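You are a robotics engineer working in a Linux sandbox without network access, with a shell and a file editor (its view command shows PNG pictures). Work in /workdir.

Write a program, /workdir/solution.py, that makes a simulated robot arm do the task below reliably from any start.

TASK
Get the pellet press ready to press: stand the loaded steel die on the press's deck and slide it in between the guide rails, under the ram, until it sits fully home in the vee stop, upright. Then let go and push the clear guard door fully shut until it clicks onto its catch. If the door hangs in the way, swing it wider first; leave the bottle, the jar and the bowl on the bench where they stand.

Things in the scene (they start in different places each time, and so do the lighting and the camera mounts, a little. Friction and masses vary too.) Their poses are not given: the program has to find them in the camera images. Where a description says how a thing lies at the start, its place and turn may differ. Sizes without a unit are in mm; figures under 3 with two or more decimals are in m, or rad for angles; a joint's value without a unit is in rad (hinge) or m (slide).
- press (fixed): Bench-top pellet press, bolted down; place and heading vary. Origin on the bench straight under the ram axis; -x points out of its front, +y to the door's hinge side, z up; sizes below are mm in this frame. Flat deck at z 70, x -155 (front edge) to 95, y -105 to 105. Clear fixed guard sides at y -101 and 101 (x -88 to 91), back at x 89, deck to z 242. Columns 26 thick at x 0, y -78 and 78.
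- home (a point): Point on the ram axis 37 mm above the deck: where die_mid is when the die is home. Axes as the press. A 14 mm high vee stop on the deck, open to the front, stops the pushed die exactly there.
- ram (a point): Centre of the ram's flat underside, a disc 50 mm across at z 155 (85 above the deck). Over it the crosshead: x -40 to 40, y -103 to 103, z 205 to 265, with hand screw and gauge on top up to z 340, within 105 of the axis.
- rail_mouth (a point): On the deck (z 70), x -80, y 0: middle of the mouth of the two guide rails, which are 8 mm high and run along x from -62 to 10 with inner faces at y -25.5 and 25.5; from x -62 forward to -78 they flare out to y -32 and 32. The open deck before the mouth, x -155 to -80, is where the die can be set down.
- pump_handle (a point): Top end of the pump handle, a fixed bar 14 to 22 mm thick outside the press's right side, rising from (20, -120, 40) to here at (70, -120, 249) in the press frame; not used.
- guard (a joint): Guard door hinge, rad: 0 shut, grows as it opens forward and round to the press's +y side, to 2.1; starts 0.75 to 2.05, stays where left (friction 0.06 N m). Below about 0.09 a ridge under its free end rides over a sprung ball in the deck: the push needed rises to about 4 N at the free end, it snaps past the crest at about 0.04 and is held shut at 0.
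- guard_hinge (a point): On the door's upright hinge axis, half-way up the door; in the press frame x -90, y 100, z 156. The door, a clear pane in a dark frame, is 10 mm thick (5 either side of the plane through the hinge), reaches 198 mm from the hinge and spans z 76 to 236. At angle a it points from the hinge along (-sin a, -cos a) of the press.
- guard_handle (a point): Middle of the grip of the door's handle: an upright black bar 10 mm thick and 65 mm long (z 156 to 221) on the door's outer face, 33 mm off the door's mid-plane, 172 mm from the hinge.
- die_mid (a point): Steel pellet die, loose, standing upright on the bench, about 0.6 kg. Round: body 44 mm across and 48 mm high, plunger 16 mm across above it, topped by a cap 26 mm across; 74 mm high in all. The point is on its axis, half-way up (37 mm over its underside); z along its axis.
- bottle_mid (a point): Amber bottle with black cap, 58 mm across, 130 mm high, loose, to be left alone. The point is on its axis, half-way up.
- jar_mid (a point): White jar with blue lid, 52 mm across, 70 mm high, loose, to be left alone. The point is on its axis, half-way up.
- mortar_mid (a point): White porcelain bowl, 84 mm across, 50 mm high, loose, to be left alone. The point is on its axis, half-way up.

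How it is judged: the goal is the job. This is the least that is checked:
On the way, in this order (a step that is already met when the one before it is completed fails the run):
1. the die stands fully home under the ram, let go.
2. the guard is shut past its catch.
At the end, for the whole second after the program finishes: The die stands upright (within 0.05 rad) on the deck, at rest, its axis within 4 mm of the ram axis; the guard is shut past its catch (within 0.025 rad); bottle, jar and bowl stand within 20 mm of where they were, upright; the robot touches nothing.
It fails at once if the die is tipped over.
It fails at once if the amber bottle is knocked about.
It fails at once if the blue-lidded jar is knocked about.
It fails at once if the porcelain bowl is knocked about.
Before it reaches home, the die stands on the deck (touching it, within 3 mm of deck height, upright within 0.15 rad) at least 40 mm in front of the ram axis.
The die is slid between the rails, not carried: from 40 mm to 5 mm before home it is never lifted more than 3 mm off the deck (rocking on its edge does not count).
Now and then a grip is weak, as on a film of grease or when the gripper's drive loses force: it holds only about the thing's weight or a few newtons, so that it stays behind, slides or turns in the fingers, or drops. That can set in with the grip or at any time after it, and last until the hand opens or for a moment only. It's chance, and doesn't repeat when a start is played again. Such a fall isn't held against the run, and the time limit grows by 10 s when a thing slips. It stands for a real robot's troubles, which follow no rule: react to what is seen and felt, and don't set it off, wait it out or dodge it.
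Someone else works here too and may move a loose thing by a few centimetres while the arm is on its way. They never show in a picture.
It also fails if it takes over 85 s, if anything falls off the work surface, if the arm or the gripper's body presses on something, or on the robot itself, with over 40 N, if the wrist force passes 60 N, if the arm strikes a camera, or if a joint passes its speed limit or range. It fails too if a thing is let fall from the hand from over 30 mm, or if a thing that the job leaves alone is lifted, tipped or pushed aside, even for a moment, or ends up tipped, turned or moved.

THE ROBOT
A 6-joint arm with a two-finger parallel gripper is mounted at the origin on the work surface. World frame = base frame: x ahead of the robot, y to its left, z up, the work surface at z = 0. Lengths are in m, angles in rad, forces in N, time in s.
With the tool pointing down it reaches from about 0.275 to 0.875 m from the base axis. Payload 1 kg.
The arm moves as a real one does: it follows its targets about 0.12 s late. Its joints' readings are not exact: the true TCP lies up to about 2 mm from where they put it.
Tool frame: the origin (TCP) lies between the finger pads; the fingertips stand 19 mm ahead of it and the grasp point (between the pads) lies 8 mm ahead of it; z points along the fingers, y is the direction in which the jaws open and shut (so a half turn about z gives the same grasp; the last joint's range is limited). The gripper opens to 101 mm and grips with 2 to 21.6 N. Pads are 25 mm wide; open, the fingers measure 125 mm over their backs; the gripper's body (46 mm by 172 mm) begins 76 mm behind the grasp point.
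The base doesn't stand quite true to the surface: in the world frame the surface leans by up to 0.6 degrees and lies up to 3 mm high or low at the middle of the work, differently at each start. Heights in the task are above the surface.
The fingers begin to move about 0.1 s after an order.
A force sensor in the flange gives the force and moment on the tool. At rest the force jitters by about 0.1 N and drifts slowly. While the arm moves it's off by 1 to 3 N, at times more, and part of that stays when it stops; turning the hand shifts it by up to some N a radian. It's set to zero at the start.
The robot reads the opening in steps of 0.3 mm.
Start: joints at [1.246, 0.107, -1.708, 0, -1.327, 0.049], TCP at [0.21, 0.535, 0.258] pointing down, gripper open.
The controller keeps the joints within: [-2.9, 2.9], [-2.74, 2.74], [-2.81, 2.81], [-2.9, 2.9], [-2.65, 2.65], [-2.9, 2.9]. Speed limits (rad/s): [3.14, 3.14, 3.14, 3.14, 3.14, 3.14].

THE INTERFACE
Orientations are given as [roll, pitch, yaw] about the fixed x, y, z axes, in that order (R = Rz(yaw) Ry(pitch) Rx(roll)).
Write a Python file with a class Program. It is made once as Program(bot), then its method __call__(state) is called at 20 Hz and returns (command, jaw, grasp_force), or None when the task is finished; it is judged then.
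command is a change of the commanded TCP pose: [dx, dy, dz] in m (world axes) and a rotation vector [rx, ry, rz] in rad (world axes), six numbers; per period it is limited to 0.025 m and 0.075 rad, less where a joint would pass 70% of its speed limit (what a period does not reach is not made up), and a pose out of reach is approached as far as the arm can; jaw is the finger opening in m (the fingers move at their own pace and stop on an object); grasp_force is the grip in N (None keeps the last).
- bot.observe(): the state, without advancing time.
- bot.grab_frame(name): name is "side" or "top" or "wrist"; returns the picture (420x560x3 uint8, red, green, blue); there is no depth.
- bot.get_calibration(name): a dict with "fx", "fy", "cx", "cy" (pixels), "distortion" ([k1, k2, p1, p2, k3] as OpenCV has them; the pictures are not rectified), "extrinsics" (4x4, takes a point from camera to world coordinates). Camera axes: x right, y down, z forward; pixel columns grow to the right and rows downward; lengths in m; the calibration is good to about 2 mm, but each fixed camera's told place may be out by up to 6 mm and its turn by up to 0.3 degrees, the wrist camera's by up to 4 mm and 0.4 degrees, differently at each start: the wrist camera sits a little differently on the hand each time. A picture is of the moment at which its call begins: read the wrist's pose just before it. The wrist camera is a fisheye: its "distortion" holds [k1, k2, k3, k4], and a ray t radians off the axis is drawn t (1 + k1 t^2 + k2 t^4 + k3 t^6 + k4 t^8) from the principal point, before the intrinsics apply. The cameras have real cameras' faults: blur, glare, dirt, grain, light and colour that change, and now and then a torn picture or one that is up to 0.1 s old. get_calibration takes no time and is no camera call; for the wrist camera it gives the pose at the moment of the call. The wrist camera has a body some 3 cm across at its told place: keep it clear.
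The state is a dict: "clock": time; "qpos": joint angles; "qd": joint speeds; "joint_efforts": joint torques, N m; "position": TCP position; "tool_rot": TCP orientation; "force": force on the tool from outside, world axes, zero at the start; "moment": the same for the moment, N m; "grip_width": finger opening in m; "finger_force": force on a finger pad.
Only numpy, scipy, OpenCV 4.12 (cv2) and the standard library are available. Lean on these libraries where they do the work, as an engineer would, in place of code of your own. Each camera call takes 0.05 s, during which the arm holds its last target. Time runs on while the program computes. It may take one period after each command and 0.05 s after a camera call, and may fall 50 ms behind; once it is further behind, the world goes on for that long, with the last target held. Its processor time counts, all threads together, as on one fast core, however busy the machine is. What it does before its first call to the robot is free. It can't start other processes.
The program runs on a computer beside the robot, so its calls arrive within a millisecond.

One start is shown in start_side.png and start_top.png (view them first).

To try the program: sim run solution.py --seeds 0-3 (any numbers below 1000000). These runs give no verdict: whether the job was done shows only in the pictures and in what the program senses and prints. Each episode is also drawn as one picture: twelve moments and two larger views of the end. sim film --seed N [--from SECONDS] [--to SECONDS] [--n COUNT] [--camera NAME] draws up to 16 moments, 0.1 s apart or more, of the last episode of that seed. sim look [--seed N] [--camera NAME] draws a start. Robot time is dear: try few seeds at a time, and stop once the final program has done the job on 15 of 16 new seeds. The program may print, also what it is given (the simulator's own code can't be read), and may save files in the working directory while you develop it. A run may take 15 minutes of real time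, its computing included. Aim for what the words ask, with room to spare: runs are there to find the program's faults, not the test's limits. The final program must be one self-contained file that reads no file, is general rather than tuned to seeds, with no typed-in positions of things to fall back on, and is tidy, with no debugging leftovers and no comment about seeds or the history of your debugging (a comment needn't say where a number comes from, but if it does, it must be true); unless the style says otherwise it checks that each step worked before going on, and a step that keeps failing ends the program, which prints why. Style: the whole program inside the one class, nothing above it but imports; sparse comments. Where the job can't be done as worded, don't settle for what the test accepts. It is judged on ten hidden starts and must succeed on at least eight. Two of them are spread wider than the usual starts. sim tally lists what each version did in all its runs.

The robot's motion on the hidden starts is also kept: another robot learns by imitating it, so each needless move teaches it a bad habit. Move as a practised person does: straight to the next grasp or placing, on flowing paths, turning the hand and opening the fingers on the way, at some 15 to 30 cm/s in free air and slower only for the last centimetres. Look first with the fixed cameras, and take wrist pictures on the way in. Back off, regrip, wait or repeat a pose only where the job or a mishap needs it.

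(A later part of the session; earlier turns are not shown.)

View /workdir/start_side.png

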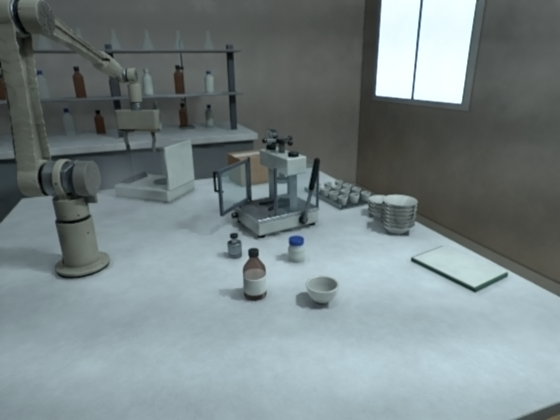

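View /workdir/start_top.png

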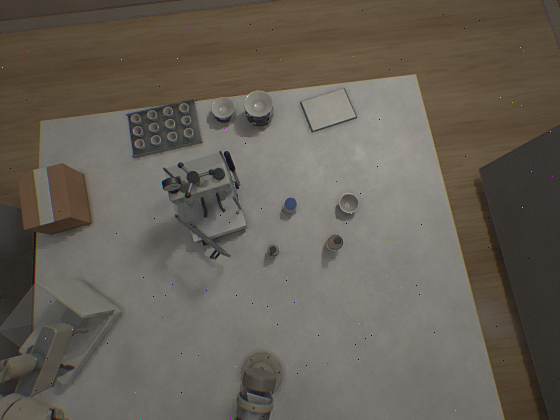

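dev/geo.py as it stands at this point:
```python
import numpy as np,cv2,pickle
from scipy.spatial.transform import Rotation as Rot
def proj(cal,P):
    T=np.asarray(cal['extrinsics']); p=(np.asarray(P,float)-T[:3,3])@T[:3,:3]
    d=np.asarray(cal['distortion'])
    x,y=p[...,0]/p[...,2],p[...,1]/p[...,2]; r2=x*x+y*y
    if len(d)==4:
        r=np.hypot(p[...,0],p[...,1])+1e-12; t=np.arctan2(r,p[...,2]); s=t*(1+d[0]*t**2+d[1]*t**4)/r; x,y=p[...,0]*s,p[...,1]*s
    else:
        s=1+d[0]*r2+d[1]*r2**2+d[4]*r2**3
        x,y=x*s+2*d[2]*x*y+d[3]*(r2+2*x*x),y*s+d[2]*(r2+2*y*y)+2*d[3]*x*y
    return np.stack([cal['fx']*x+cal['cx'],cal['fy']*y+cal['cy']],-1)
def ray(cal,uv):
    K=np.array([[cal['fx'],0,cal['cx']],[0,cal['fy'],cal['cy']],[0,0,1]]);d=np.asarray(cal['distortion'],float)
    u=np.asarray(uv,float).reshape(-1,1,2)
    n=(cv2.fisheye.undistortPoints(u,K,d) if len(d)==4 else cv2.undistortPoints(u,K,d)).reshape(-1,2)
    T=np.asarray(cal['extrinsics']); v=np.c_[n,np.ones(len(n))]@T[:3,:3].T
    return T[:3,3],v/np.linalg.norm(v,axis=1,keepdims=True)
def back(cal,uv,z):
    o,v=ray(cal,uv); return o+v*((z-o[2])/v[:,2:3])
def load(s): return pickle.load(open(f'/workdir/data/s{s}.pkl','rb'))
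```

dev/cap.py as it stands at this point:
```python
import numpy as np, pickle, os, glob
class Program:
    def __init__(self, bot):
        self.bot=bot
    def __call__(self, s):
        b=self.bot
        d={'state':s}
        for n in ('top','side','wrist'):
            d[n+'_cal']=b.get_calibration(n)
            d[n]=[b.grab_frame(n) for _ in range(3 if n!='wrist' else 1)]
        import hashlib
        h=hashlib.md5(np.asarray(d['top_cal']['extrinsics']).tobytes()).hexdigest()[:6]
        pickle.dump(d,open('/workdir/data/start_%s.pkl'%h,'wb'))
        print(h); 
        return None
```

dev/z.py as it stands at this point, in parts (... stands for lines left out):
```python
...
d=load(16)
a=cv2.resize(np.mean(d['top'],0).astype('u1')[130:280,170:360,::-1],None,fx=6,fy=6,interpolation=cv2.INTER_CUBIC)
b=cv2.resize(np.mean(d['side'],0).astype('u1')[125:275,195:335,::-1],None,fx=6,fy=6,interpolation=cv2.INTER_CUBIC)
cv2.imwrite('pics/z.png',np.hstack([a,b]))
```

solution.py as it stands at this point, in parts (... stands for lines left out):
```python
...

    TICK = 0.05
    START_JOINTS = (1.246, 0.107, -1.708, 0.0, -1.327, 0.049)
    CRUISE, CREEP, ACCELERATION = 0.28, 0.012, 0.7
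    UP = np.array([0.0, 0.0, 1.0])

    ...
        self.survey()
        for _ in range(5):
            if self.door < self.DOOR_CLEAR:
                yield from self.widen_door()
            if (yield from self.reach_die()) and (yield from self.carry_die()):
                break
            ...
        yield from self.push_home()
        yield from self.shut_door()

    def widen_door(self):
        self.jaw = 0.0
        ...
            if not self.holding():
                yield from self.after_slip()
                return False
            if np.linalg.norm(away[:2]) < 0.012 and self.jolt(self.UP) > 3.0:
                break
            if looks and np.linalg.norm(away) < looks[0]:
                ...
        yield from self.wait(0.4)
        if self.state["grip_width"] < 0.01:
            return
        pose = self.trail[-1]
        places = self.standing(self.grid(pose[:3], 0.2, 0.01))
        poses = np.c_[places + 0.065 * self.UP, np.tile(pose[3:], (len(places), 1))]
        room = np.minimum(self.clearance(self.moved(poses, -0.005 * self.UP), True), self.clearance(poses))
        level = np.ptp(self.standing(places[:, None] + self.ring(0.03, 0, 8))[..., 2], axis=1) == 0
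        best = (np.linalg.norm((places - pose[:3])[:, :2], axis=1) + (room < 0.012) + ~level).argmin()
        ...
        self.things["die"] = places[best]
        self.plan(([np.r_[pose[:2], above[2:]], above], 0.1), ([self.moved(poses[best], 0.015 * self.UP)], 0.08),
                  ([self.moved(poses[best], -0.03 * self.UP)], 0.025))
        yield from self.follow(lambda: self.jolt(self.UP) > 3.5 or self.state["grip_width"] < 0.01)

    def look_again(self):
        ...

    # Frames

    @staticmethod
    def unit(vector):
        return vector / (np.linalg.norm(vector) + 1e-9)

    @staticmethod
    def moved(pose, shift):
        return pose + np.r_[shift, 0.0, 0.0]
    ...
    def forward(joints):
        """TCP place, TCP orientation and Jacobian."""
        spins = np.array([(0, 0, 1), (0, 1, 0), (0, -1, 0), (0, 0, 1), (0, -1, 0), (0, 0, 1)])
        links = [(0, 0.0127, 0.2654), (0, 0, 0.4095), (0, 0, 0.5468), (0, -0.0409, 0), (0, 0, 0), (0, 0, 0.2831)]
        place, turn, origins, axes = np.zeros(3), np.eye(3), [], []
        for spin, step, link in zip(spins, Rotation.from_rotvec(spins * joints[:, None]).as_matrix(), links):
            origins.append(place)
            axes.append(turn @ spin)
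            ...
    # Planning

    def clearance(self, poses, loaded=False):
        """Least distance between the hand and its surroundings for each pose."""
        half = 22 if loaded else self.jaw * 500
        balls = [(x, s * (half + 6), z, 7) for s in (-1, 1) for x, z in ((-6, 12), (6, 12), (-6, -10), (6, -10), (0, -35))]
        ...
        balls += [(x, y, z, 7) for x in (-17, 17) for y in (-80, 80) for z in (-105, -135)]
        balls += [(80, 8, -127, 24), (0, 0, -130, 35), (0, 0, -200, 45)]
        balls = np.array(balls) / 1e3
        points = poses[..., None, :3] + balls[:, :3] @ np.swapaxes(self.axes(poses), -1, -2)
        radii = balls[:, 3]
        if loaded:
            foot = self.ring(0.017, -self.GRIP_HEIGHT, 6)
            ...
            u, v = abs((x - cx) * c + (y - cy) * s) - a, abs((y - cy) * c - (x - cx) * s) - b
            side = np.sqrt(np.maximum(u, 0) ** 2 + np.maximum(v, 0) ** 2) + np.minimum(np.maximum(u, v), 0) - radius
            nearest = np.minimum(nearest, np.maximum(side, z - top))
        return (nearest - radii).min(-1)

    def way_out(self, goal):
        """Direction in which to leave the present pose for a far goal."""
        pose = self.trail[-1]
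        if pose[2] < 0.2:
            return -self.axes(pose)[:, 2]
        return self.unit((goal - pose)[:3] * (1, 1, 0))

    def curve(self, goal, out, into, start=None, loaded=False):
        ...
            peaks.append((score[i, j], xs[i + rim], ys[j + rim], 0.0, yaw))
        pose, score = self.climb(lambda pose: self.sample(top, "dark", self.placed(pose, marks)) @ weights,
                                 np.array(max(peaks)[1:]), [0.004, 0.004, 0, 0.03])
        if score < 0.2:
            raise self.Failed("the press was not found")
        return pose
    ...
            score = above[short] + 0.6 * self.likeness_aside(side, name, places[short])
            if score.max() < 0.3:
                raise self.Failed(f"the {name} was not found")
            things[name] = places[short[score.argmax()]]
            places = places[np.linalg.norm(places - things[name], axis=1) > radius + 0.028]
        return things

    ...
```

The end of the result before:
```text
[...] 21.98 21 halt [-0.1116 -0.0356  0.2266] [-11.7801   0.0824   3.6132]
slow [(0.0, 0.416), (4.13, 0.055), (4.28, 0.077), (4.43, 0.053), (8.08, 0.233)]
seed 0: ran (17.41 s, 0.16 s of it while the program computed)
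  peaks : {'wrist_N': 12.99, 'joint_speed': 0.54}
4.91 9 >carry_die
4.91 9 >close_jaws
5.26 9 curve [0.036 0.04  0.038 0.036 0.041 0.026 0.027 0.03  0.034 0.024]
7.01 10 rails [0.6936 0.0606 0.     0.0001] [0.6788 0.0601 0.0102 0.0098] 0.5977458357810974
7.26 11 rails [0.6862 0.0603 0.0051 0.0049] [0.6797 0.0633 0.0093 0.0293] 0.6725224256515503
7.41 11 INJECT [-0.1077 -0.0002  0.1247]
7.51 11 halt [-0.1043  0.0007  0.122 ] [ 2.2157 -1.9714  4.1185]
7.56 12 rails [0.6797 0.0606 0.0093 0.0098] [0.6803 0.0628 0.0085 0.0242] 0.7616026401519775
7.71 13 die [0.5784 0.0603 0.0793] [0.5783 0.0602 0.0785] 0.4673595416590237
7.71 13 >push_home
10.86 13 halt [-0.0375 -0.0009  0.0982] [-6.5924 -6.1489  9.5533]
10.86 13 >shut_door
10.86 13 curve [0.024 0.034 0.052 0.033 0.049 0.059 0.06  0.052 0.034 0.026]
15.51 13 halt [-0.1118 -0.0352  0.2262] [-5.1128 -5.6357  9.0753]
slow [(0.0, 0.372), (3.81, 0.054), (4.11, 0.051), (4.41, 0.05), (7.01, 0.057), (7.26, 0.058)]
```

```bash
cd /workdir; python3 - <<'E'
s=open('solution.py').read()
s=s.replace("if np.linalg.norm(away[:2]) < 0.012 and self.jolt(self.UP) > 3.0:","if np.linalg.norm(away[:2]) < 0.012 and self.jolt(self.UP) > (3 if away[2] < 0.007 else 8):")
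s=s.replace("self.jolt(self.UP) > 3.5 or","self.jolt(self.UP) > 7 or")
s=s.replace('''        pose = self.trail[-1]
        if pose[2] < 0.2:''','''        pose = self.trail[-1]
        if np.linalg.norm((pose - self.trail[0])[:3]) > 0.015:
            return (pose - self.trail[0])[:3]
        if pose[2] < 0.2:''').replace("return self.unit((goal - pose)[:3] * (1, 1, 0))","return (goal - pose)[:3] * (1, 1, 0)")
s=s.replace('''        points = poses[..., None, :3] + balls[:, :3] @ np.swapaxes(self.axes(poses), -1, -2)
''','''        axes = self.axes(poses)
        points = poses[..., None, :3] + balls[:, :3] @ np.swapaxes(axes, -1, -2)
''').replace('''        return (nearest - radii).min(-1)
''','''        wrist = poses[..., :3] - self.LINKS[-1][2] * axes[..., 2]
        unfolded = np.linalg.norm(wrist - self.LINKS[0], axis=-1) - 0.235
        return np.minimum((nearest - radii).min(-1), unfolded)
''').replace('"""Least distance between the hand and its surroundings for each pose."""','"""For each pose, how far the hand is from its surroundings, or the wrist from folding the elbow shut."""')
s=s.replace('''        links = [(0, 0.0127, 0.2654), (0, 0, 0.4095), (0, 0, 0.5468), (0, -0.0409, 0), (0, 0, 0), (0, 0, 0.2831)]
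''','').replace("    @staticmethod\n    def forward(joints)","    def forward(self, joints)").replace("as_matrix(), links)","as_matrix(), self.LINKS)")
s=s.replace("    CRUISE, CREEP","    LINKS = ((0, 0.0127, 0.2654), (0, 0, 0.4095), (0, 0, 0.5468), (0, -0.0409, 0), (0, 0, 0), (0, 0, 0.2831))\n    CRUISE, CREEP")
open('solution.py','w').write(s)
E
cat > dev/fake.py <<'E'
import sys; sys.path.insert(0,'dev'); sys.path.insert(0,'.')
from geo import *
from solution import Program
import multiprocessing as mp
np.set_printoptions(precision=2,suppress=True,linewidth=220)
def run(seed):
    rng=np.random.default_rng(seed);U=rng.uniform
    press=np.array([U(.62,.74),U(.02,.16),0,U(-.12,.56)]);door=U(.75,2.05);th={}
    class P(Program):
        def survey(s): s.press=press.copy();s.door=door;s.things={k:v.copy() for k,v in th.items()}
        def wrist_view(s): return None
        def fixed_view(s,*a): return None
        def aligned(s,v): return v
        def find_door(s,*a): return 1.72
        def fit_rails(s,v): return press.copy()
        def find_die(s,v,r=0): return die.copy()
    p=P(None);p.press=press
    for n,r in p.RADIUS.items():
        while 1:
            c=np.array([U(.35,.7),U(-.5,-.07),0]);l=p.in_press(c)
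            if l[1]<-.15-r and all(np.linalg.norm(c-v)>r+p.RADIUS[k]+.025 for k,v in th.items()): th[n]=c;break
    die=th['die']+np.r_[U(-.02,.02,2),0]*(seed%2)
    if any(np.linalg.norm(die-v)<.022+p.RADIUS[k]+.02 for k,v in th.items() if k!='die'): die=th['die'].copy()
    q=p.joints.copy();w=.1;Q=[];held=None;room={};t=0;L=0;last=None;zmax=0
    while t<80:
        q+=.4*(p.joints-q);x,R,_=p.forward(q);f=np.zeros(3);l=p.in_press(x)
        near=np.linalg.norm(x-die-(0,0,.04))<.012
        w=max(w+np.clip(p.jaw-w,-.007,.007),.0437 if near else 0)
        if near and w<=.0437 and held is None: held=die-x
        if w>.0437: held=None
        if held is not None:
            die=x+held;fl=p.standing(die)[2];f[2]=-6 if die[2]>fl else 5000*(fl-die[2]);die[2]=max(die[2],fl)
        if l[2]<.12 and abs(l[1])<.01 and w<.02 and die[2]>.05 and l[0]>-.037: f-=5000*(l[0]+.037)*p.heading()
        if l[2]>.2 and die[2]>.05 and abs(l[1]+.035)<.005 and l[0]>-.112: f-=5000*(l[0]+.112)*p.heading()
        c=p(dict(clock=t,position=x,force=f,grip_width=w,finger_force=21.6*(held is not None),tool_rot=Rot.from_matrix(R).as_euler('xyz')));t+=.05
        if c is None: break
        Q.append(p.joints);g=p.steps.gi_yieldfrom;ph=g.__name__ if g else ''
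        pose=np.r_[x,np.mean(p.trail,0)[3:]];d0=p.door;p.door=3.0 if ph in('widen_door','shut_door') or (ph=='reach_die' and l[2]>.2) else d0
        lk=p.LINKS;p.LINKS=((0,0,-9),)+lk[1:]
        if ph in('reach_die','carry_die','widen_door') and not(ph=='carry_die' and abs(l[1])<.015): room[ph]=min(room.get(ph,1),p.clearance(pose[None],held is not None)[0])
        p.door=d0;p.LINKS=lk
    Q=np.array(Q)
    return seed,round(t,1),{k[:5]:round(v*1e3) for k,v in room.items()},Q[:,2].min(),abs(Q[:,3:]).max(0),press,door,th['die'][:2]
if __name__=='__main__':
    with mp.Pool(4) as M: Rs=M.map(run,range(160))
    for r in Rs:
        if min(r[2].values(),default=0)<11 or r[3]<-2.72 or r[4].max()>2 or r[1]>23 or r[1]<12: print(*r)
    print(np.median([r[1] for r in Rs]),min(r[3] for r in Rs))
E
OMP_NUM_THREADS=1 OPENBLAS_NUM_THREADS=1 python3 dev/fake.py
```

```bash
cd /workdir; sim run dev/cap.py --seeds 24-59 | grep -E '^seed|^    [0-9a-f]{6}$' | paste - - | awk '{gsub(":","",$2); print $2,$NF}' > data/map.txt; while read s h; do mv data/start_$h.pkl data/s$s.pkl; done < data/map.txt
cat > dev/ts.py <<'E'
import sys,time; sys.path.insert(0,'dev'); sys.path.insert(0,'.')
from geo import *
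np.set_printoptions(precision=3,suppress=True,linewidth=220)
src=open('solution.py').read().replace("            things[name] = places[short[score.argmax()]]\n","            things[name] = places[short[score.argmax()]]; far=np.linalg.norm(places[short]-things[name],axis=1)>.03; self.sc[name]='%.2f/%.2f'%(score.max(),score[far].max() if far.any() else 0)\n").replace("        if score < 0.2:","        self.sc={'press':round(float(score),2)}\n        if score < 0.2:")
ns={};exec(src,ns);Program=ns['Program']
class Bot:
    def __init__(s,d): s.d=d; s.i=0
    def grab_frame(s,n): s.i+=1; return s.d[n][s.i%len(s.d[n])]
    def get_calibration(s,n): return s.d[n+'_cal']
ims=[]
for s in range(60):
    d=load(s);p=Program(Bot(d));p.state=d['state'];p.survey();print(s,p.press,round(p.door,2),p.sc,p.mount_error*1e3)
    im=cv2.resize(d['top'][0][90:330,100:420,::-1],(480,360),interpolation=cv2.INTER_CUBIC)
    def dr(P,c):
        for u,v in proj(d['top_cal'],P): cv2.circle(im,(int((u-100+.5)*1.5),int((v-90+.5)*1.5)),1,c,-1)
    dr(p.placed(p.press,p.press_marks()[0]),(0,255,0));dr(p.on_door(p.door,np.linspace((0,0,.231),(0,.198,.231),8)),(0,255,255))
    for n,r,z,c in(('jar',.03,.07,(255,255,0)),('bottle',.033,.1,(0,128,255)),('die',.02,.072,(0,0,255)),('bowl',.046,.05,(255,0,255))): dr(p.things[n]+p.ring(r,z,10),c)
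    im=im[70:320,70:440].copy();cv2.putText(im,str(s),(5,20),0,.7,(0,0,255),2);ims.append(im)
ims=ims[24:]+[ims[0]*0]*4
cv2.imwrite('pics/z.png',np.vstack([np.hstack(ims[i*5:i*5+5]) for i in range(8)]))
E
python3 dev/ts.py
```

View /workdir/pics/z.png

```text
Stopped: the die could not be brought onto the deck
Stopped: the die was not felt to stop at home (-7 mm short)
Stopped: the die could not be brought onto the deck
Stopped: the die was not felt to stop at home (-7 mm short)
Stopped: the die could not be brought onto the deck
Stopped: the die could not be brought onto the deck
Stopped: the die could not be brought onto the deck
Stopped: the die could not be brought onto the deck
Stopped: the die could not be brought onto the deck
Stopped: the die could not be brought onto the deck
Stopped: the die was not felt to stop at home (-7 mm short)
Stopped: the die could not be brought onto the deck
Stopped: the die could not be brought onto the deck
Stopped: the die could not be brought onto the deck
Stopped: the die was not felt to stop at home (-7 mm short)
Stopped: the die was not felt to stop at home (-7 mm short)
Stopped: the die could not be brought onto the deck
Stopped: the die could not be brought onto the deck
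Stopped: the die could not be brought onto the deck
Stopped: the die could not be brought onto the deck
Stopped: the die could not be brought onto the deck
Stopped: the die could not be brought onto the deck
Stopped: the die could not be brought onto the deck
Stopped: the die could not be brought onto the deck
Stopped: the die could not be brought onto the deck
Stopped: the die was not felt to stop at home (-7 mm short)
Stopped: the die could not be brought onto the deck
Stopped: the die could not be brought onto the deck
Stopped: the die could not be brought onto the deck
Stopped: the die could not be brought onto the deck
Stopped: the die could not be brought onto the deck
Stopped: the die was not felt to stop at home (-7 mm short)
Stopped: the die could not be brought onto the deck
Stopped: the die could not be brought onto the deck
Stopped: the die was not felt to stop at home (-7 mm short)
Stopped: the die could not be brought onto the deck
Stopped: the die could not be brought onto the deck
Stopped: the die could not be brought onto the deck
Stopped: the die could not be brought onto the deck
Stopped: the die was not felt to stop at home (-7 mm short)
Stopped: the die could not be brought onto the deck
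Stopped: the die could not be brought onto the deck
Stopped: the die could not be brought onto the deck
Stopped: the die could not be brought onto the deck
Stopped: the die could not be brought onto the deck
Stopped: the die could not be brought onto the deck
Stopped: the die was not felt to stop at home (-7 mm short)
Stopped: the die could not be brought onto the deck
Stopped: the die could not be brought onto the deck
Stopped: the die could not be brought onto the deck
Stopped: the die could not be brought onto the deck
Stopped: the die could not be brought onto the deck
Stopped: the die could not be brought onto the deck
Stopped: the die could not be brought onto the deck
Stopped: the die could not be brought onto the deck
Stopped: the die was not felt to stop at home (-7 mm short)
Stopped: the die was not felt to stop at home (-7 mm short)
Stopped: the die could not be brought onto the deck
Stopped: the die could not be brought onto the deck
Stopped: the die could not be brought onto the deck
Stopped: the die could not be brought onto the deck
Stopped: the die could not be brought onto the deck
Stopped: the die could not be brought onto the deck
Stopped: the die was not felt to stop at home (-7 mm short)
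Stopped: the die could not be brought onto the deck
Stopped: the die could not be brought onto the deck
Stopped: the die was not felt to stop at home (-7 mm short)
Stopped: the die could not be brought onto the deck
Stopped: the die could not be brought onto the deck
Stopped: the die could not be brought onto the deck
Stopped: the die could not be brought onto the deck
Stopped: the die could not be brought onto the deck
Stopped: the die could not be brought onto the deck
Stopped: the die could not be brought onto the deck
Stopped: the die could not be brought onto the deck
Stopped: the die could not be brought onto the deck
Stopped: the die was not felt to stop at home (-7 mm short)
Stopped: the die could not be brought onto the deck
Stopped: the die could not be brought onto the deck
Stopped: the die could not be brought onto the deck
Stopped: the die could not be brought onto the deck
Stopped: the die could not be brought onto the deck
Stopped: the die could not be brought onto the deck
Stopped: the die could not be brought onto the deck
Stopped: the die could not be brought onto the deck
Stopped: the die was not felt to stop at home (-7 mm short)
Stopped: the die was not felt to stop at home (-7 mm short)
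Stopped: the die could not be brought onto the deck
Stopped: the die could not be brought onto the deck
Stopped: the die could not be brought onto the deck
Stopped: the die could not be brought onto the deck
Stopped: the die could not be brought onto the deck
Stopped: the die could not be brought onto the deck
Stopped: the die could not be brought onto the deck
Stopped: the die was not felt to stop at home (-7 mm short)
Stopped: the die could not be brought onto the deck
Stopped: the die could not be brought onto the deck
Stopped: the die was not felt to stop at home (-7 mm short)
Stopped: the die could not be brought onto the deck
Stopped: the die could not be brought onto the deck
Stopped: the die could not be brought onto the deck
Stopped: the die could not be brought onto the deck
Stopped: the die was not felt to stop at home (-7 mm short)
Stopped: the die could not be brought onto the deck
Stopped: the die was not felt to stop at home (-7 mm short)
Stopped: the die was not felt to stop at home (-7 mm short)
Stopped: the die could not be brought onto the deck
Stopped: the die could not be brought onto the deck
Stopped: the die could not be brought onto the deck
Stopped: the die could not be brought onto the deck
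Stopped: the die could not be brought onto the deck
Stopped: the die could not be brought onto the deck
Stopped: the die could not be brought onto the deck
Stopped: the die could not be brought onto the deck
Stopped: the die could not be brought onto the deck
Stopped: the die could not be brought onto the deck
Stopped: the die could not be brought onto the deck
Stopped: the die could not be brought onto the deck
Stopped: the die could not be brought onto the deck
Stopped: the die could not be brought onto the deck
Stopped: the die could not be brought onto the deck
Stopped: the die could not be brought onto the deck
Stopped: the die was not felt to stop at home (-7 mm short)
Stopped: the die was not felt to stop at home (-7 mm short)
Stopped: the die could not be brought onto the deck
Stopped: the die could not be brought onto the deck
Stopped: the die could not be brought onto the deck
Stopped: the die could not be brought onto the deck
Stopped: the die could not be brought onto the deck
Stopped: the die could not be brought onto the deck
Stopped: the die could not be brought onto the deck
Stopped: the die was not felt to stop at home (-7 mm short)
Stopped: the die could not be brought onto the deck
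Stopped: the die could not be brought onto the deck
Stopped: the die could not be brought onto the deck
Stopped: the die could not be brought onto the deck
Stopped: the die could not be brought onto the deck
Stopped: the die could not be brought onto the deck
Stopped: the die could not be brought onto the deck
Stopped: the die could not be brought onto the deck
Stopped: the die could not be brought onto the deck
Stopped: the die could not be brought onto the deck
0 34.8 {'widen': 67, 'reach': 48, 'carry': 47} -2.553484945087039 [0.47 1.35 0.88] [ 0.7   0.06  0.   -0.09] 0.7714859261870878 [ 0.45 -0.32]
1 33.5 {'reach': 24, 'carry': -1} -2.589526855037995 [1.6  1.33 1.86] [ 0.68  0.15  0.   -0.02] 1.9832442812784168 [ 0.47 -0.16]
2 35.8 {'widen': 43, 'reach': 21, 'carry': -1} -2.4885030608896614 [0.76 1.33 1.44] [0.65 0.06 0.   0.43] 0.869490724775626 [ 0.5  -0.23]
3 35.7 {'widen': 73, 'reach': 19, 'carry': 10} -2.5034482999233965 [0.69 1.36 1.6 ] [0.63 0.05 0.   0.42] 1.506810646883678 [ 0.59 -0.37]
4 33.5 {'widen': 47, 'reach': 52, 'carry': 38} -2.291610598184345 [1.17 1.33 1.61] [0.73 0.09 0.   0.54] 0.8550868310642828 [ 0.47 -0.4 ]
5 33.4 {'widen': 112, 'reach': 39, 'carry': 36} -2.409475009439395 [0.41 1.35 0.59] [0.72 0.13 0.   0.23] 1.121541794114584 [ 0.66 -0.14]
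6 35.1 {'widen': 119, 'reach': 28, 'carry': 29} -2.414610800191841 [0.71 1.33 1.84] [0.68 0.07 0.   0.13] 1.236845795264247 [ 0.57 -0.45]
7 33.4 {'widen': 96, 'reach': 38, 'carry': 36} -2.3840194585191625 [0.57 1.35 0.88] [0.7  0.15 0.   0.41] 1.0427693469877695 [ 0.7  -0.16]
8 16.8 {'reach': 25, 'carry': 19} -2.4798296575907384 [1.57 1.4  2.25] [0.66 0.16 0.   0.1 ] 1.7751136165660375 [ 0.43 -0.39]
9 32.1 {'reach': 32, 'carry': 30} -2.3942603755208425 [0.57 1.33 0.89] [0.72 0.06 0.   0.29] 1.7607943077962322 [ 0.6  -0.26]
10 34.6 {'widen': 75, 'reach': 26, 'carry': 25} -2.298519124002712 [0.69 1.33 1.15] [0.73 0.05 0.   0.44] 0.9440667600066264 [ 0.65 -0.24]
11 36.2 {'widen': 68, 'reach': 22, 'carry': 11} -2.498792052298379 [0.61 1.35 1.02] [0.64 0.09 0.   0.29] 0.7872957108835279 [ 0.58 -0.38]
12 42.7 {'widen': 106, 'reach': 118, 'carry': 28} -2.683002671653153 [1.62 1.33 1.86] [0.65 0.15 0.   0.01] 0.9830788335435399 [ 0.35 -0.27]
13 37.0 {'widen': 102, 'reach': 24, 'carry': 10} -2.307853248767546 [0.55 1.35 1.  ] [0.72 0.14 0.   0.43] 1.0898802698414194 [ 0.69 -0.45]
14 30.2 {'reach': 24, 'carry': -1} -2.4570108477585695 [1.17 1.33 1.45] [0.72 0.07 0.   0.36] 1.8681544226483726 [ 0.49 -0.28]
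15 35.9 {'widen': 73, 'reach': 47, 'carry': 34} -2.609517298936732 [1.21 1.35 1.3 ] [0.7  0.13 0.   0.11] 0.8082896283975445 [ 0.54 -0.1 ]
16 34.3 {'widen': 119, 'reach': 43, 'carry': 31} -2.4987490728865414 [0.53 1.33 0.89] [ 0.69  0.08  0.   -0.06] 1.202503415566794 [ 0.49 -0.38]
17 40.6 {'widen': 119, 'reach': 43, 'carry': 38} -2.5025923031270843 [1.11 1.35 1.42] [0.72 0.04 0.   0.26] 1.2285039241635527 [ 0.35 -0.42]
18 35.8 {'widen': 82, 'reach': 81, 'carry': 29} -2.672442083504038 [1.46 1.35 1.57] [0.67 0.12 0.   0.07] 0.8575423933975512 [ 0.46 -0.18]
19 34.7 {'widen': 78, 'reach': 23, 'carry': 19} -2.630741282296898 [0.87 1.33 1.43] [0.67 0.15 0.   0.07] 0.8280631853592847 [ 0.58 -0.11]
20 34.4 {'widen': 119, 'reach': 24, 'carry': 18} -2.424478802015569 [0.42 1.33 0.91] [ 0.65  0.08  0.   -0.04] 1.4293908572346121 [ 0.63 -0.5 ]
21 36.1 {'widen': 81, 'reach': 36, 'carry': 31} -2.4294476952689403 [0.72 1.33 1.28] [0.71 0.1  0.   0.36] 0.8658272347988716 [ 0.43 -0.42]
22 35.5 {'reach': 1, 'carry': -3} -2.412610086657949 [0.49 1.33 1.07] [ 0.66  0.05  0.   -0.06] 1.5991491938811957 [ 0.52 -0.36]
23 35.0 {'widen': 89, 'reach': 23, 'carry': 23} -2.4740111715654765 [0.87 1.35 1.92] [ 0.7   0.11  0.   -0.03] 0.8978204651707281 [ 0.5  -0.35]
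24 35.8 {'widen': 105, 'reach': 20, 'carry': 9} -2.478115759672512 [0.31 1.33 0.68] [0.66 0.08 0.   0.27] 1.4083196974511925 [ 0.6  -0.32]
25 33.7 {'widen': 119, 'reach': 27, 'carry': 28} -2.642831941392977 [0.76 1.35 1.86] [0.64 0.02 0.   0.03] 1.2284380860872148 [ 0.56 -0.16]
26 31.2 {'reach': 26, 'carry': 31} -2.6366484649832387 [0.51 1.33 0.77] [ 0.68  0.05  0.   -0.07] 1.6767156650467476 [ 0.54 -0.14]
27 34.5 {'widen': 117, 'reach': 22, 'carry': 29} -2.4524036390547455 [0.68 1.33 1.26] [ 0.7   0.06  0.   -0.04] 1.170668978098366 [ 0.61 -0.38]
28 35.0 {'widen': 71, 'reach': 65, 'carry': 53} -2.320005183839245 [0.65 1.33 1.15] [0.72 0.14 0.   0.4 ] 0.791858181148102 [ 0.64 -0.47]
29 33.7 {'widen': 103, 'reach': 19, 'carry': 29} -2.538702202896714 [0.54 1.35 0.82] [0.63 0.09 0.   0.23] 1.0947641781183743 [ 0.63 -0.23]
30 33.6 {'widen': 119, 'reach': 27, 'carry': 10} -2.4811598134609327 [0.38 1.33 0.95] [ 0.65  0.08  0.   -0.06] 1.5203835840411233 [ 0.67 -0.33]
31 16.7 {'widen': 119, 'reach': 12, 'carry': 13} -2.32358419048509 [1.17 1.45 2.14] [0.73 0.03 0.   0.34] 1.3643081177730076 [ 0.6  -0.41]
32 33.8 {'widen': 117, 'reach': 26, 'carry': 28} -2.5812395627642024 [0.77 1.33 1.64] [0.64 0.1  0.   0.14] 1.169815733835085 [ 0.56 -0.11]
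33 36.6 {'widen': 56, 'reach': 27, 'carry': 15} -2.418848407156958 [1.2  1.37 2.32] [0.67 0.1  0.   0.5 ] 1.0805244195484425 [ 0.43 -0.48]
34 32.2 {'reach': 65, 'carry': 52} -2.456109554670382 [0.54 1.36 0.83] [0.62 0.14 0.   0.05] 1.5963796872201907 [ 0.62 -0.42]
35 33.6 {'reach': 31, 'carry': 28} -2.488474637478556 [0.69 1.33 1.25] [0.66 0.08 0.   0.52] 1.9808734044709595 [ 0.55 -0.46]
36 35.3 {'widen': 65, 'reach': 23, 'carry': 14} -2.471328883546317 [0.85 1.36 1.5 ] [0.64 0.08 0.   0.49] 1.2744018097690668 [ 0.67 -0.23]
37 31.2 {'reach': 47, 'carry': 46} -2.402013492524639 [0.19 1.33 0.27] [ 0.7   0.11  0.   -0.07] 1.6636421412426343 [ 0.65 -0.2 ]
38 34.8 {'widen': 112, 'reach': 31, 'carry': 35} -2.4481677650775535 [0.75 1.35 1.35] [0.68 0.05 0.   0.37] 1.5749982081404186 [ 0.4  -0.47]
39 34.4 {'widen': 115, 'reach': 28, 'carry': 27} -2.6478976849273272 [0.49 1.33 0.88] [ 0.68  0.1   0.   -0.03] 1.1483025389481567 [ 0.43 -0.29]
40 36.7 {'widen': 50, 'reach': 25, 'carry': 13} -2.3346510241207126 [0.67 1.33 1.5 ] [0.71 0.12 0.   0.52] 0.8275476780582064 [ 0.57 -0.48]
41 34.5 {'reach': 27, 'carry': 26} -2.4907043863712737 [0.77 1.33 1.61] [ 0.73  0.13  0.   -0.03] 1.825084511709968 [ 0.47 -0.32]
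42 25.9 {'reach': 14, 'carry': 17} -2.4233260641489713 [1.19 1.33 1.58] [0.71 0.08 0.   0.46] 1.6565784377771728 [ 0.62 -0.35]
43 33.7 {'reach': 23, 'carry': 11} -2.364066304362613 [0.74 1.33 1.43] [ 0.7   0.03  0.   -0.11] 1.840976357264339 [ 0.64 -0.27]
44 32.5 {'reach': 28, 'carry': 22} -2.4613107228156004 [0.61 1.33 1.01] [0.63 0.06 0.   0.16] 2.0099391325877485 [ 0.6  -0.49]
45 34.2 {'reach': 83, 'carry': 74} -2.527857970145524 [0.74 1.43 1.39] [0.69 0.09 0.   0.4 ] 1.805200597112489 [ 0.37 -0.45]
46 35.3 {'widen': 119, 'reach': 119, 'carry': 98} -2.4952104851168593 [0.7  1.33 1.19] [0.73 0.03 0.   0.07] 1.5584056269199729 [ 0.37 -0.45]
47 35.9 {'widen': 86, 'reach': 7, 'carry': 2} -2.4367515802297506 [0.4  1.35 0.63] [0.71 0.13 0.   0.2 ] 0.8848425385422596 [ 0.61 -0.16]
48 33.7 {'reach': 78, 'carry': 65} -2.5113193595325973 [0.71 1.41 1.25] [0.67 0.1  0.   0.23] 1.652839475209623 [ 0.39 -0.46]
49 34.7 {'widen': 119, 'reach': 34, 'carry': 33} -2.5950693959686113 [0.71 1.33 1.21] [0.66 0.1  0.   0.15] 1.5608090713795975 [ 0.36 -0.44]
50 37.0 {'reach': 28, 'carry': 24} -2.4352328058347883 [0.55 1.33 0.63] [0.71 0.14 0.   0.25] 2.0154838249821463 [ 0.55 -0.12]
52 35.1 {'widen': 66, 'reach': 23, 'carry': 19} -2.3731984418733405 [0.67 1.33 1.31] [0.69 0.1  0.   0.23] 0.7583064039540995 [ 0.69 -0.47]
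53 32.3 {'reach': 24, 'carry': 23} -2.5431538275111736 [0.46 1.33 0.69] [0.62 0.12 0.   0.11] 1.9630152627060342 [ 0.56 -0.23]
54 36.8 {'widen': 119, 'reach': 20, 'carry': 8} -2.5902422843964295 [0.76 1.33 1.6 ] [ 0.65  0.09  0.   -0.07] 1.5006716226948256 [ 0.4  -0.43]
57 33.2 {'widen': 86, 'reach': 28, 'carry': 30} -2.4343706293678142 [1.19 1.35 1.56] [0.7  0.09 0.   0.45] 1.192415750216299 [ 0.37 -0.39]
58 34.3 {'widen': 111, 'reach': 25, 'carry': 27} -2.5497536120751985 [0.85 1.33 1.6 ] [0.66 0.14 0.   0.05] 1.0209466052999667 [ 0.54 -0.38]
59 37.8 {'widen': 119, 'reach': 26, 'carry': 13} -2.6301929194559888 [1.6  1.33 1.85] [ 0.69  0.14  0.   -0.04] 1.2406584912783918 [ 0.39 -0.28]
60 32.1 {'reach': 26, 'carry': 28} -2.412445328258792 [0.76 1.33 1.48] [ 0.66  0.02  0.   -0.08] 2.0376389776920103 [ 0.55 -0.16]
61 32.5 {'reach': 26, 'carry': 27} -2.5896284120500686 [0.77 1.35 2.18] [0.66 0.13 0.   0.34] 1.6719012875028552 [ 0.43 -0.3 ]
62 34.5 {'widen': 101, 'reach': 42, 'carry': 39} -2.3872854803027166 [0.66 1.35 1.08] [0.69 0.12 0.   0.41] 1.1242119280620926 [ 0.57 -0.31]
63 33.7 {'widen': 119, 'reach': 28, 'carry': 31} -2.661423763636408 [0.65 1.33 1.05] [0.69 0.16 0.   0.01] 1.4068738958894016 [ 0.41 -0.34]
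64 34.4 {'widen': 116, 'reach': 96, 'carry': 94} -2.6124125331163763 [0.38 1.33 0.89] [ 0.73  0.09  0.   -0.08] 1.1641264116029935 [ 0.5  -0.26]
65 35.1 {'widen': 103, 'reach': 26, 'carry': 18} -2.5843238968222435 [0.88 1.35 1.46] [0.63 0.09 0.   0.13] 1.0472820803081064 [ 0.57 -0.29]
66 23.8 {'widen': 119, 'reach': 31, 'carry': 30} -2.6565489385530383 [1.57 1.33 1.81] [ 0.73  0.12  0.   -0.07] 1.5615299470606083 [ 0.4  -0.19]
67 33.3 {'widen': 109, 'reach': 23, 'carry': 19} -2.4448834223988736 [0.71 1.36 1.34] [0.67 0.04 0.   0.23] 1.1364154083424152 [ 0.69 -0.19]
68 25.2 {'widen': 105, 'reach': 28, 'carry': 31} -2.678516579687688 [1.02 1.33 1.22] [0.68 0.14 0.   0.34] 1.5641130065454887 [ 0.41 -0.18]
70 34.2 {'reach': 96, 'carry': -1} -2.609054393785774 [0.67 1.39 1.12] [0.67 0.12 0.   0.1 ] 2.004791143312991 [ 0.36 -0.35]
71 34.5 {'widen': 97, 'reach': 24, 'carry': -1} -2.572711078702734 [0.7  1.33 1.18] [0.65 0.09 0.   0.4 ] 1.5751893813032636 [ 0.46 -0.22]
72 38.7 {'widen': 90, 'reach': 9, 'carry': 11} -2.4369213848447555 [0.33 1.33 0.72] [0.72 0.02 0.   0.04] 0.8985062079739121 [ 0.62 -0.28]
73 33.2 {'reach': 27, 'carry': 21} -2.527226068276704 [0.75 1.33 1.4 ] [0.68 0.06 0.   0.06] 2.0307042902448633 [ 0.51 -0.18]
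74 34.6 {'reach': 23, 'carry': -1} -2.5285666074588957 [0.73 1.39 1.31] [0.73 0.09 0.   0.34] 1.619958619563862 [ 0.39 -0.41]
75 30.6 {'reach': 45, 'carry': 32} -2.6239414586189467 [1.19 1.39 1.5 ] [0.65 0.04 0.   0.33] 1.6396312863459375 [ 0.49 -0.21]
77 34.5 {'widen': 118, 'reach': 23, 'carry': 17} -2.4681851832947017 [0.41 1.33 0.69] [0.71 0.1  0.   0.05] 1.1847891684213065 [ 0.62 -0.24]
78 33.1 {'reach': 23, 'carry': 19} -2.4815057175751636 [0.74 1.33 1.38] [0.67 0.15 0.   0.23] 1.8382666650326804 [ 0.6  -0.19]
79 36.6 {'widen': 46, 'reach': 24, 'carry': 11} -2.2720650187614337 [0.75 1.33 1.42] [0.73 0.03 0.   0.51] 0.796470529263915 [ 0.68 -0.25]
80 33.3 {'widen': 119, 'reach': 28, 'carry': 31} -2.5690219791578075 [0.75 1.33 1.6 ] [ 0.71  0.02  0.   -0.1 ] 1.5231193980672393 [ 0.54 -0.25]
81 35.4 {'widen': 73, 'reach': 26, 'carry': 17} -2.401387109698703 [0.95 1.36 1.64] [0.67 0.05 0.   0.5 ] 1.5436035090434423 [ 0.62 -0.41]
82 33.1 {'reach': 27, 'carry': 17} -2.3578057524031855 [1.11 1.33 1.94] [0.74 0.14 0.   0.03] 2.0241890368467272 [ 0.53 -0.35]
83 35.8 {'widen': 95, 'reach': 21, 'carry': 10} -2.4958945979481597 [0.53 1.33 0.96] [0.66 0.03 0.   0.31] 1.1497253500197993 [ 0.54 -0.32]
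84 33.0 {'reach': 27, 'carry': 30} -2.4408695954177158 [0.74 1.33 1.46] [0.71 0.15 0.   0.39] 1.8991162121270857 [ 0.62 -0.14]
85 35.5 {'widen': 104, 'reach': 46, 'carry': 74} -2.557080580045121 [0.66 1.33 1.15] [0.63 0.09 0.   0.19] 1.3714884957583173 [ 0.46 -0.48]
86 34.7 {'widen': 116, 'reach': 26, 'carry': 34} -2.416628736261518 [0.74 1.35 1.66] [0.69 0.04 0.   0.3 ] 1.2343073355357712 [ 0.46 -0.44]
87 34.7 {'widen': 119, 'reach': 25, 'carry': 28} -2.2995847421099853 [0.51 1.33 0.91] [ 0.69  0.13  0.   -0.  ] 1.3750984443901193 [ 0.67 -0.5 ]
88 30.9 {'reach': 42, 'carry': 26} -2.5918909858107444 [1.1  1.33 1.28] [0.64 0.12 0.   0.35] 1.645529794933883 [ 0.48 -0.21]
89 35.1 {'widen': 68, 'reach': 29, 'carry': 30} -2.5731062008577483 [0.83 1.33 1.29] [0.69 0.13 0.   0.38] 0.7755592930786399 [ 0.48 -0.33]
90 34.5 {'widen': 119, 'reach': 24, 'carry': -1} -2.6632105958027896 [0.48 1.33 0.76] [0.66 0.12 0.   0.23] 1.2938552805956238 [ 0.4  -0.14]
91 36.6 {'widen': 82, 'reach': 27, 'carry': 15} -2.4585306575424135 [0.7  1.35 1.65] [0.65 0.15 0.   0.44] 1.1302836370330165 [ 0.54 -0.41]
92 34.1 {'widen': 118, 'reach': 31, 'carry': 39} -2.5217702013134367 [0.55 1.35 0.84] [0.69 0.03 0.   0.12] 1.183699414326016 [ 0.52 -0.32]
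93 34.1 {'widen': 119, 'reach': 24, 'carry': 29} -2.3853494447071517 [0.73 1.35 1.62] [0.74 0.1  0.   0.19] 1.3152376917500015 [ 0.65 -0.1 ]
94 36.7 {'widen': 66, 'reach': 20, 'carry': 10} -2.458044872910248 [0.24 1.33 0.53] [0.65 0.13 0.   0.37] 0.8095113944357176 [ 0.53 -0.43]
95 38.1 {'widen': 119, 'reach': 13, 'carry': 9} -2.4471768899293456 [0.77 1.33 1.89] [0.68 0.15 0.   0.03] 1.244866391071348 [ 0.54 -0.39]
96 33.9 {'widen': 119, 'reach': 24, 'carry': 14} -2.3990658542664645 [0.47 1.33 1.14] [0.71 0.12 0.   0.25] 1.3867381165295054 [ 0.68 -0.24]
97 39.9 {'reach': 27, 'carry': 15} -2.6056654432855675 [0.94 1.4  2.07] [0.7  0.08 0.   0.23] 2.021992824196923 [ 0.35 -0.38]
98 34.9 {'widen': 114, 'reach': 24, 'carry': 15} -2.503084344924329 [0.87 1.33 1.5 ] [ 0.73  0.14  0.   -0.07] 1.1284700179878775 [ 0.58 -0.26]
99 32.4 {'reach': 26, 'carry': 31} -2.4285102064060173 [0.75 1.34 2.04] [0.68 0.1  0.   0.23] 2.013842283777077 [ 0.44 -0.35]
100 36.8 {'widen': 73, 'reach': 21, 'carry': 15} -2.372085217711971 [0.68 1.35 1.72] [0.72 0.1  0.   0.08] 0.8058370419024748 [ 0.69 -0.38]
101 33.5 {'widen': 119, 'reach': 54, 'carry': 34} -2.343928883489767 [1.17 1.35 1.51] [0.73 0.07 0.   0.41] 1.5186616407982352 [ 0.49 -0.35]
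102 38.4 {'widen': 64, 'reach': 119, 'carry': 36} -2.525841067311633 [1.2  1.35 1.53] [0.64 0.1  0.   0.44] 1.136438307788385 [ 0.39 -0.35]
103 33.8 {'reach': 44, 'carry': 62} -2.4493631622507634 [0.59 1.34 0.97] [0.66 0.05 0.   0.  ] 1.8682322392714619 [ 0.46 -0.45]
104 41.3 {'widen': 91, 'reach': 24, 'carry': -1} -2.6769358267357855 [1.51 1.35 1.65] [0.72 0.12 0.   0.03] 0.9130354673232244 [ 0.37 -0.27]
105 34.4 {'widen': 119, 'reach': 29, 'carry': 27} -2.5871384708453005 [0.58 1.33 1.04] [ 0.7   0.16  0.   -0.05] 1.4087156443006807 [ 0.42 -0.39]
106 33.4 {'widen': 119, 'reach': 25, 'carry': 25} -2.436347647913949 [0.4  1.35 0.63] [ 0.74  0.03  0.   -0.04] 1.3535451020657048 [ 0.6  -0.33]
107 33.2 {'reach': 24, 'carry': -1} -2.5406132311960246 [0.65 1.33 1.04] [0.7  0.09 0.   0.22] 1.7052190509794776 [ 0.45 -0.25]
108 34.6 {'widen': 119, 'reach': 36, 'carry': 50} -2.361719485638645 [0.36 1.33 0.87] [ 0.72  0.11  0.   -0.04] 1.205822492029851 [ 0.7  -0.42]
109 33.5 {'widen': 109, 'reach': 35, 'carry': 36} -2.4484834780716036 [0.58 1.35 0.9 ] [0.69 0.14 0.   0.39] 1.1811260563237842 [ 0.62 -0.16]
110 35.0 {'widen': 119, 'reach': 13, 'carry': 13} -2.399096386898882 [1.05 1.35 1.73] [0.73 0.09 0.   0.36] 1.4028909791751238 [ 0.6  -0.33]
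111 30.9 {'reach': 55, 'carry': 27} -2.5956028719826665 [1.07 1.35 1.23] [0.64 0.04 0.   0.22] 1.6055545354898766 [ 0.38 -0.32]
112 34.0 {'widen': 52, 'reach': 26, 'carry': 17} -2.4880032114939783 [0.61 1.33 0.96] [0.63 0.14 0.   0.42] 0.7726155998863112 [ 0.69 -0.16]
113 43.3 {'widen': 119, 'reach': 23, 'carry': 14} -2.635815749820182 [1.38 1.33 1.8 ] [ 0.63  0.04  0.   -0.02] 1.543641380040228 [ 0.45 -0.44]
114 33.0 {'reach': 109, 'carry': 108} -2.4841246211904955 [0.73 1.4  1.27] [0.71 0.04 0.   0.17] 1.6653458359977038 [ 0.41 -0.5 ]
115 33.5 {'reach': 17, 'carry': 12} -2.3906928437646435 [0.66 1.33 1.13] [0.7  0.1  0.   0.25] 1.8174913918668876 [ 0.51 -0.44]
116 33.5 {'reach': 66, 'carry': 36} -2.561625501520298 [1.21 1.42 1.57] [0.64 0.14 0.   0.53] 1.986114389252014 [ 0.36 -0.38]
117 24.6 {'widen': 118, 'reach': 27, 'carry': 17} -2.341356504758075 [1.14 1.36 2.09] [0.73 0.04 0.   0.29] 1.2186061524708616 [ 0.52 -0.46]
118 34.0 {'widen': 111, 'reach': 43, 'carry': 34} -2.377084227914669 [0.5  1.33 0.77] [0.73 0.15 0.   0.07] 1.0301139718823533 [ 0.59 -0.32]
119 35.5 {'widen': 84, 'reach': 26, 'carry': 24} -2.314635858290682 [0.68 1.33 1.28] [0.73 0.12 0.   0.44] 0.936620605697279 [ 0.54 -0.46]
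120 32.8 {'reach': 24, 'carry': -1} -2.6517528622627964 [0.61 1.35 0.98] [0.72 0.03 0.   0.05] 1.6002344766130905 [ 0.36 -0.3 ]
121 35.1 {'widen': 98, 'reach': 19, 'carry': 19} -2.3735133541207025 [0.66 1.35 1.78] [0.7  0.06 0.   0.44] 1.5049384640724173 [ 0.68 -0.32]
122 36.2 {'widen': 103, 'reach': 25, 'carry': 29} -2.4790213282549947 [0.69 1.33 1.18] [0.72 0.04 0.   0.14] 1.0221060144775886 [ 0.39 -0.46]
123 35.2 {'widen': 102, 'reach': 43, 'carry': 36} -2.4904656516294965 [0.61 1.33 0.99] [0.7  0.03 0.   0.03] 0.9896833539082706 [ 0.43 -0.43]
124 26.0 {'reach': 21, 'carry': -1} -2.3364575299322405 [1.18 1.33 1.57] [0.71 0.13 0.   0.54] 1.7224777047824347 [ 0.6  -0.28]
125 33.2 {'widen': 100, 'reach': 25, 'carry': 19} -2.497973687993825 [0.61 1.35 0.99] [0.72 0.09 0.   0.15] 0.9834898502139342 [ 0.56 -0.18]
126 32.8 {'reach': 83, 'carry': 49} -2.6332586574013432 [0.52 1.33 0.79] [ 0.62  0.15  0.   -0.08] 2.0227574637822032 [ 0.39 -0.29]
127 32.4 {'reach': 43, 'carry': 36} -2.140801775795461 [0.51 1.36 0.8 ] [0.63 0.05 0.   0.08] 1.9330741046707827 [ 0.67 -0.42]
128 34.3 {'widen': 119, 'reach': 23, 'carry': 15} -2.4236939537124167 [0.69 1.33 1.63] [0.7  0.09 0.   0.17] 1.2751141153712007 [ 0.65 -0.35]
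129 34.7 {'reach': 28, 'carry': 26} -2.4408261041022183 [0.75 1.38 1.61] [0.67 0.05 0.   0.49] 1.9103258561610763 [ 0.44 -0.48]
130 32.2 {'widen': 119, 'reach': 22, 'carry': 31} -2.6045741873919366 [0.43 1.35 0.62] [0.67 0.03 0.   0.09] 1.2791751669357352 [ 0.5  -0.17]
131 34.5 {'widen': 93, 'reach': 68, 'carry': 68} -2.4499947878317774 [0.68 1.35 1.13] [0.7  0.1  0.   0.24] 0.9437550583199633 [ 0.5  -0.35]
132 33.0 {'reach': 57, 'carry': 52} -2.2461326385533718 [0.65 1.38 1.13] [0.64 0.13 0.   0.39] 1.8970830335964626 [ 0.56 -0.41]
134 34.1 {'reach': 23, 'carry': 10} -2.279883592973064 [0.62 1.33 1.  ] [0.74 0.09 0.   0.25] 1.7641542951375593 [ 0.62 -0.48]
135 33.1 {'reach': 17, 'carry': 27} -2.4689228682719633 [0.75 1.33 1.52] [0.69 0.06 0.   0.49] 2.033255373161219 [ 0.6 -0.2]
136 41.2 {'widen': 119, 'reach': 101, 'carry': 32} -2.6682597364174847 [1.39 1.33 1.49] [ 0.64  0.03  0.   -0.04] 1.2331895831530537 [ 0.4  -0.29]
137 35.3 {'widen': 119, 'reach': 23, 'carry': -1} -2.364389488348413 [0.48 1.33 1.52] [0.72 0.06 0.   0.17] 1.5629185545134332 [ 0.63 -0.28]
138 33.5 {'reach': 32, 'carry': 31} -2.442463791394367 [0.66 1.33 1.11] [0.69 0.13 0.   0.26] 1.9699426916270806 [ 0.48 -0.39]
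139 36.0 {'widen': 80, 'reach': 119, 'carry': 153} -2.600938775242883 [0.65 1.35 1.06] [ 0.67  0.1   0.   -0.02] 0.8463275936244341 [ 0.38 -0.45]
140 39.1 {'widen': 98, 'reach': 22, 'carry': 13} -2.4621436910437904 [1.14 1.35 2.35] [0.7  0.11 0.   0.36] 1.040141975344284 [ 0.38 -0.44]
141 35.4 {'widen': 106, 'reach': 24, 'carry': -1} -2.66129715936236 [0.57 1.33 1.12] [ 0.71  0.16  0.   -0.12] 0.9855045129002593 [ 0.38 -0.15]
142 36.2 {'reach': 20, 'carry': 12} -2.1014833926549983 [0.62 1.61 2.19] [0.62 0.04 0.   0.32] 1.9989075959310172 [ 0.64 -0.47]
143 33.3 {'reach': 18, 'carry': 17} -2.419943759211131 [0.59 1.33 0.94] [0.67 0.16 0.   0.22] 1.600586435018431 [ 0.58 -0.3 ]
144 34.7 {'widen': 85, 'reach': 21, 'carry': 12} -2.359447140259548 [0.55 1.33 0.85] [0.72 0.03 0.   0.08] 0.8697578363525807 [ 0.6  -0.31]
145 39.1 {'widen': 57, 'reach': 23, 'carry': 21} -2.372519198751677 [1.19 1.33 1.63] [0.69 0.06 0.   0.47] 1.0222071666719608 [ 0.58 -0.21]
146 34.3 {'widen': 119, 'reach': 29, 'carry': 27} -2.3800088777549004 [0.75 1.35 1.48] [0.72 0.07 0.   0.17] 1.191224207012719 [ 0.68 -0.36]
147 42.4 {'widen': 119, 'reach': 31, 'carry': 15} -2.4638044518963866 [0.96 1.33 1.66] [0.74 0.13 0.   0.31] 1.4651441128592428 [ 0.35 -0.5 ]
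148 21.6 {'reach': 22, 'carry': 2} -2.3116512532593254 [1.17 1.47 2.17] [0.7  0.1  0.   0.38] 1.621620736987607 [ 0.68 -0.29]
149 33.2 {'reach': 15, 'carry': 11} -2.307263833718861 [0.48 1.38 1.56] [0.63 0.06 0.   0.03] 1.70998755587271 [ 0.68 -0.18]
150 35.1 {'widen': 76, 'reach': 17, 'carry': 6} -2.508182524387921 [0.25 1.35 0.64] [0.62 0.15 0.   0.41] 1.1846224470567477 [ 0.67 -0.18]
151 38.3 {'reach': 0, 'carry': -1} -2.1782344303591668 [0.46 1.41 1.48] [0.68 0.07 0.   0.36] 1.646363931664796 [ 0.57 -0.46]
152 34.2 {'widen': 119, 'reach': 22, 'carry': 5} -2.443005885655162 [0.41 1.33 0.94] [ 0.65  0.06  0.   -0.09] 1.450178974652899 [ 0.66 -0.22]
153 33.8 {'reach': 16, 'carry': 1} -2.172842788630835 [0.64 1.33 1.32] [ 0.73  0.1   0.   -0.04] 1.8635761991623647 [ 0.69 -0.4 ]
155 31.2 {'reach': 27, 'carry': 19} -2.308050508357133 [0.65 1.34 1.07] [0.66 0.14 0.   0.13] 1.5866004507823486 [ 0.69 -0.11]
156 33.8 {'widen': 79, 'reach': 26, 'carry': 25} -2.4838748361867315 [0.59 1.35 1.03] [ 0.64  0.02  0.   -0.05] 0.8452965988290658 [ 0.68 -0.32]
157 36.0 {'widen': 108, 'reach': 22, 'carry': 12} -2.509067669377254 [0.67 1.33 1.14] [0.65 0.14 0.   0.15] 1.0044228427694293 [ 0.42 -0.47]
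158 33.4 {'widen': 119, 'reach': 35, 'carry': 39} -2.410985794361562 [0.5  1.33 0.75] [0.74 0.13 0.   0.28] 1.5230065138597957 [ 0.63 -0.16]
34.3 -2.683002671653153
```

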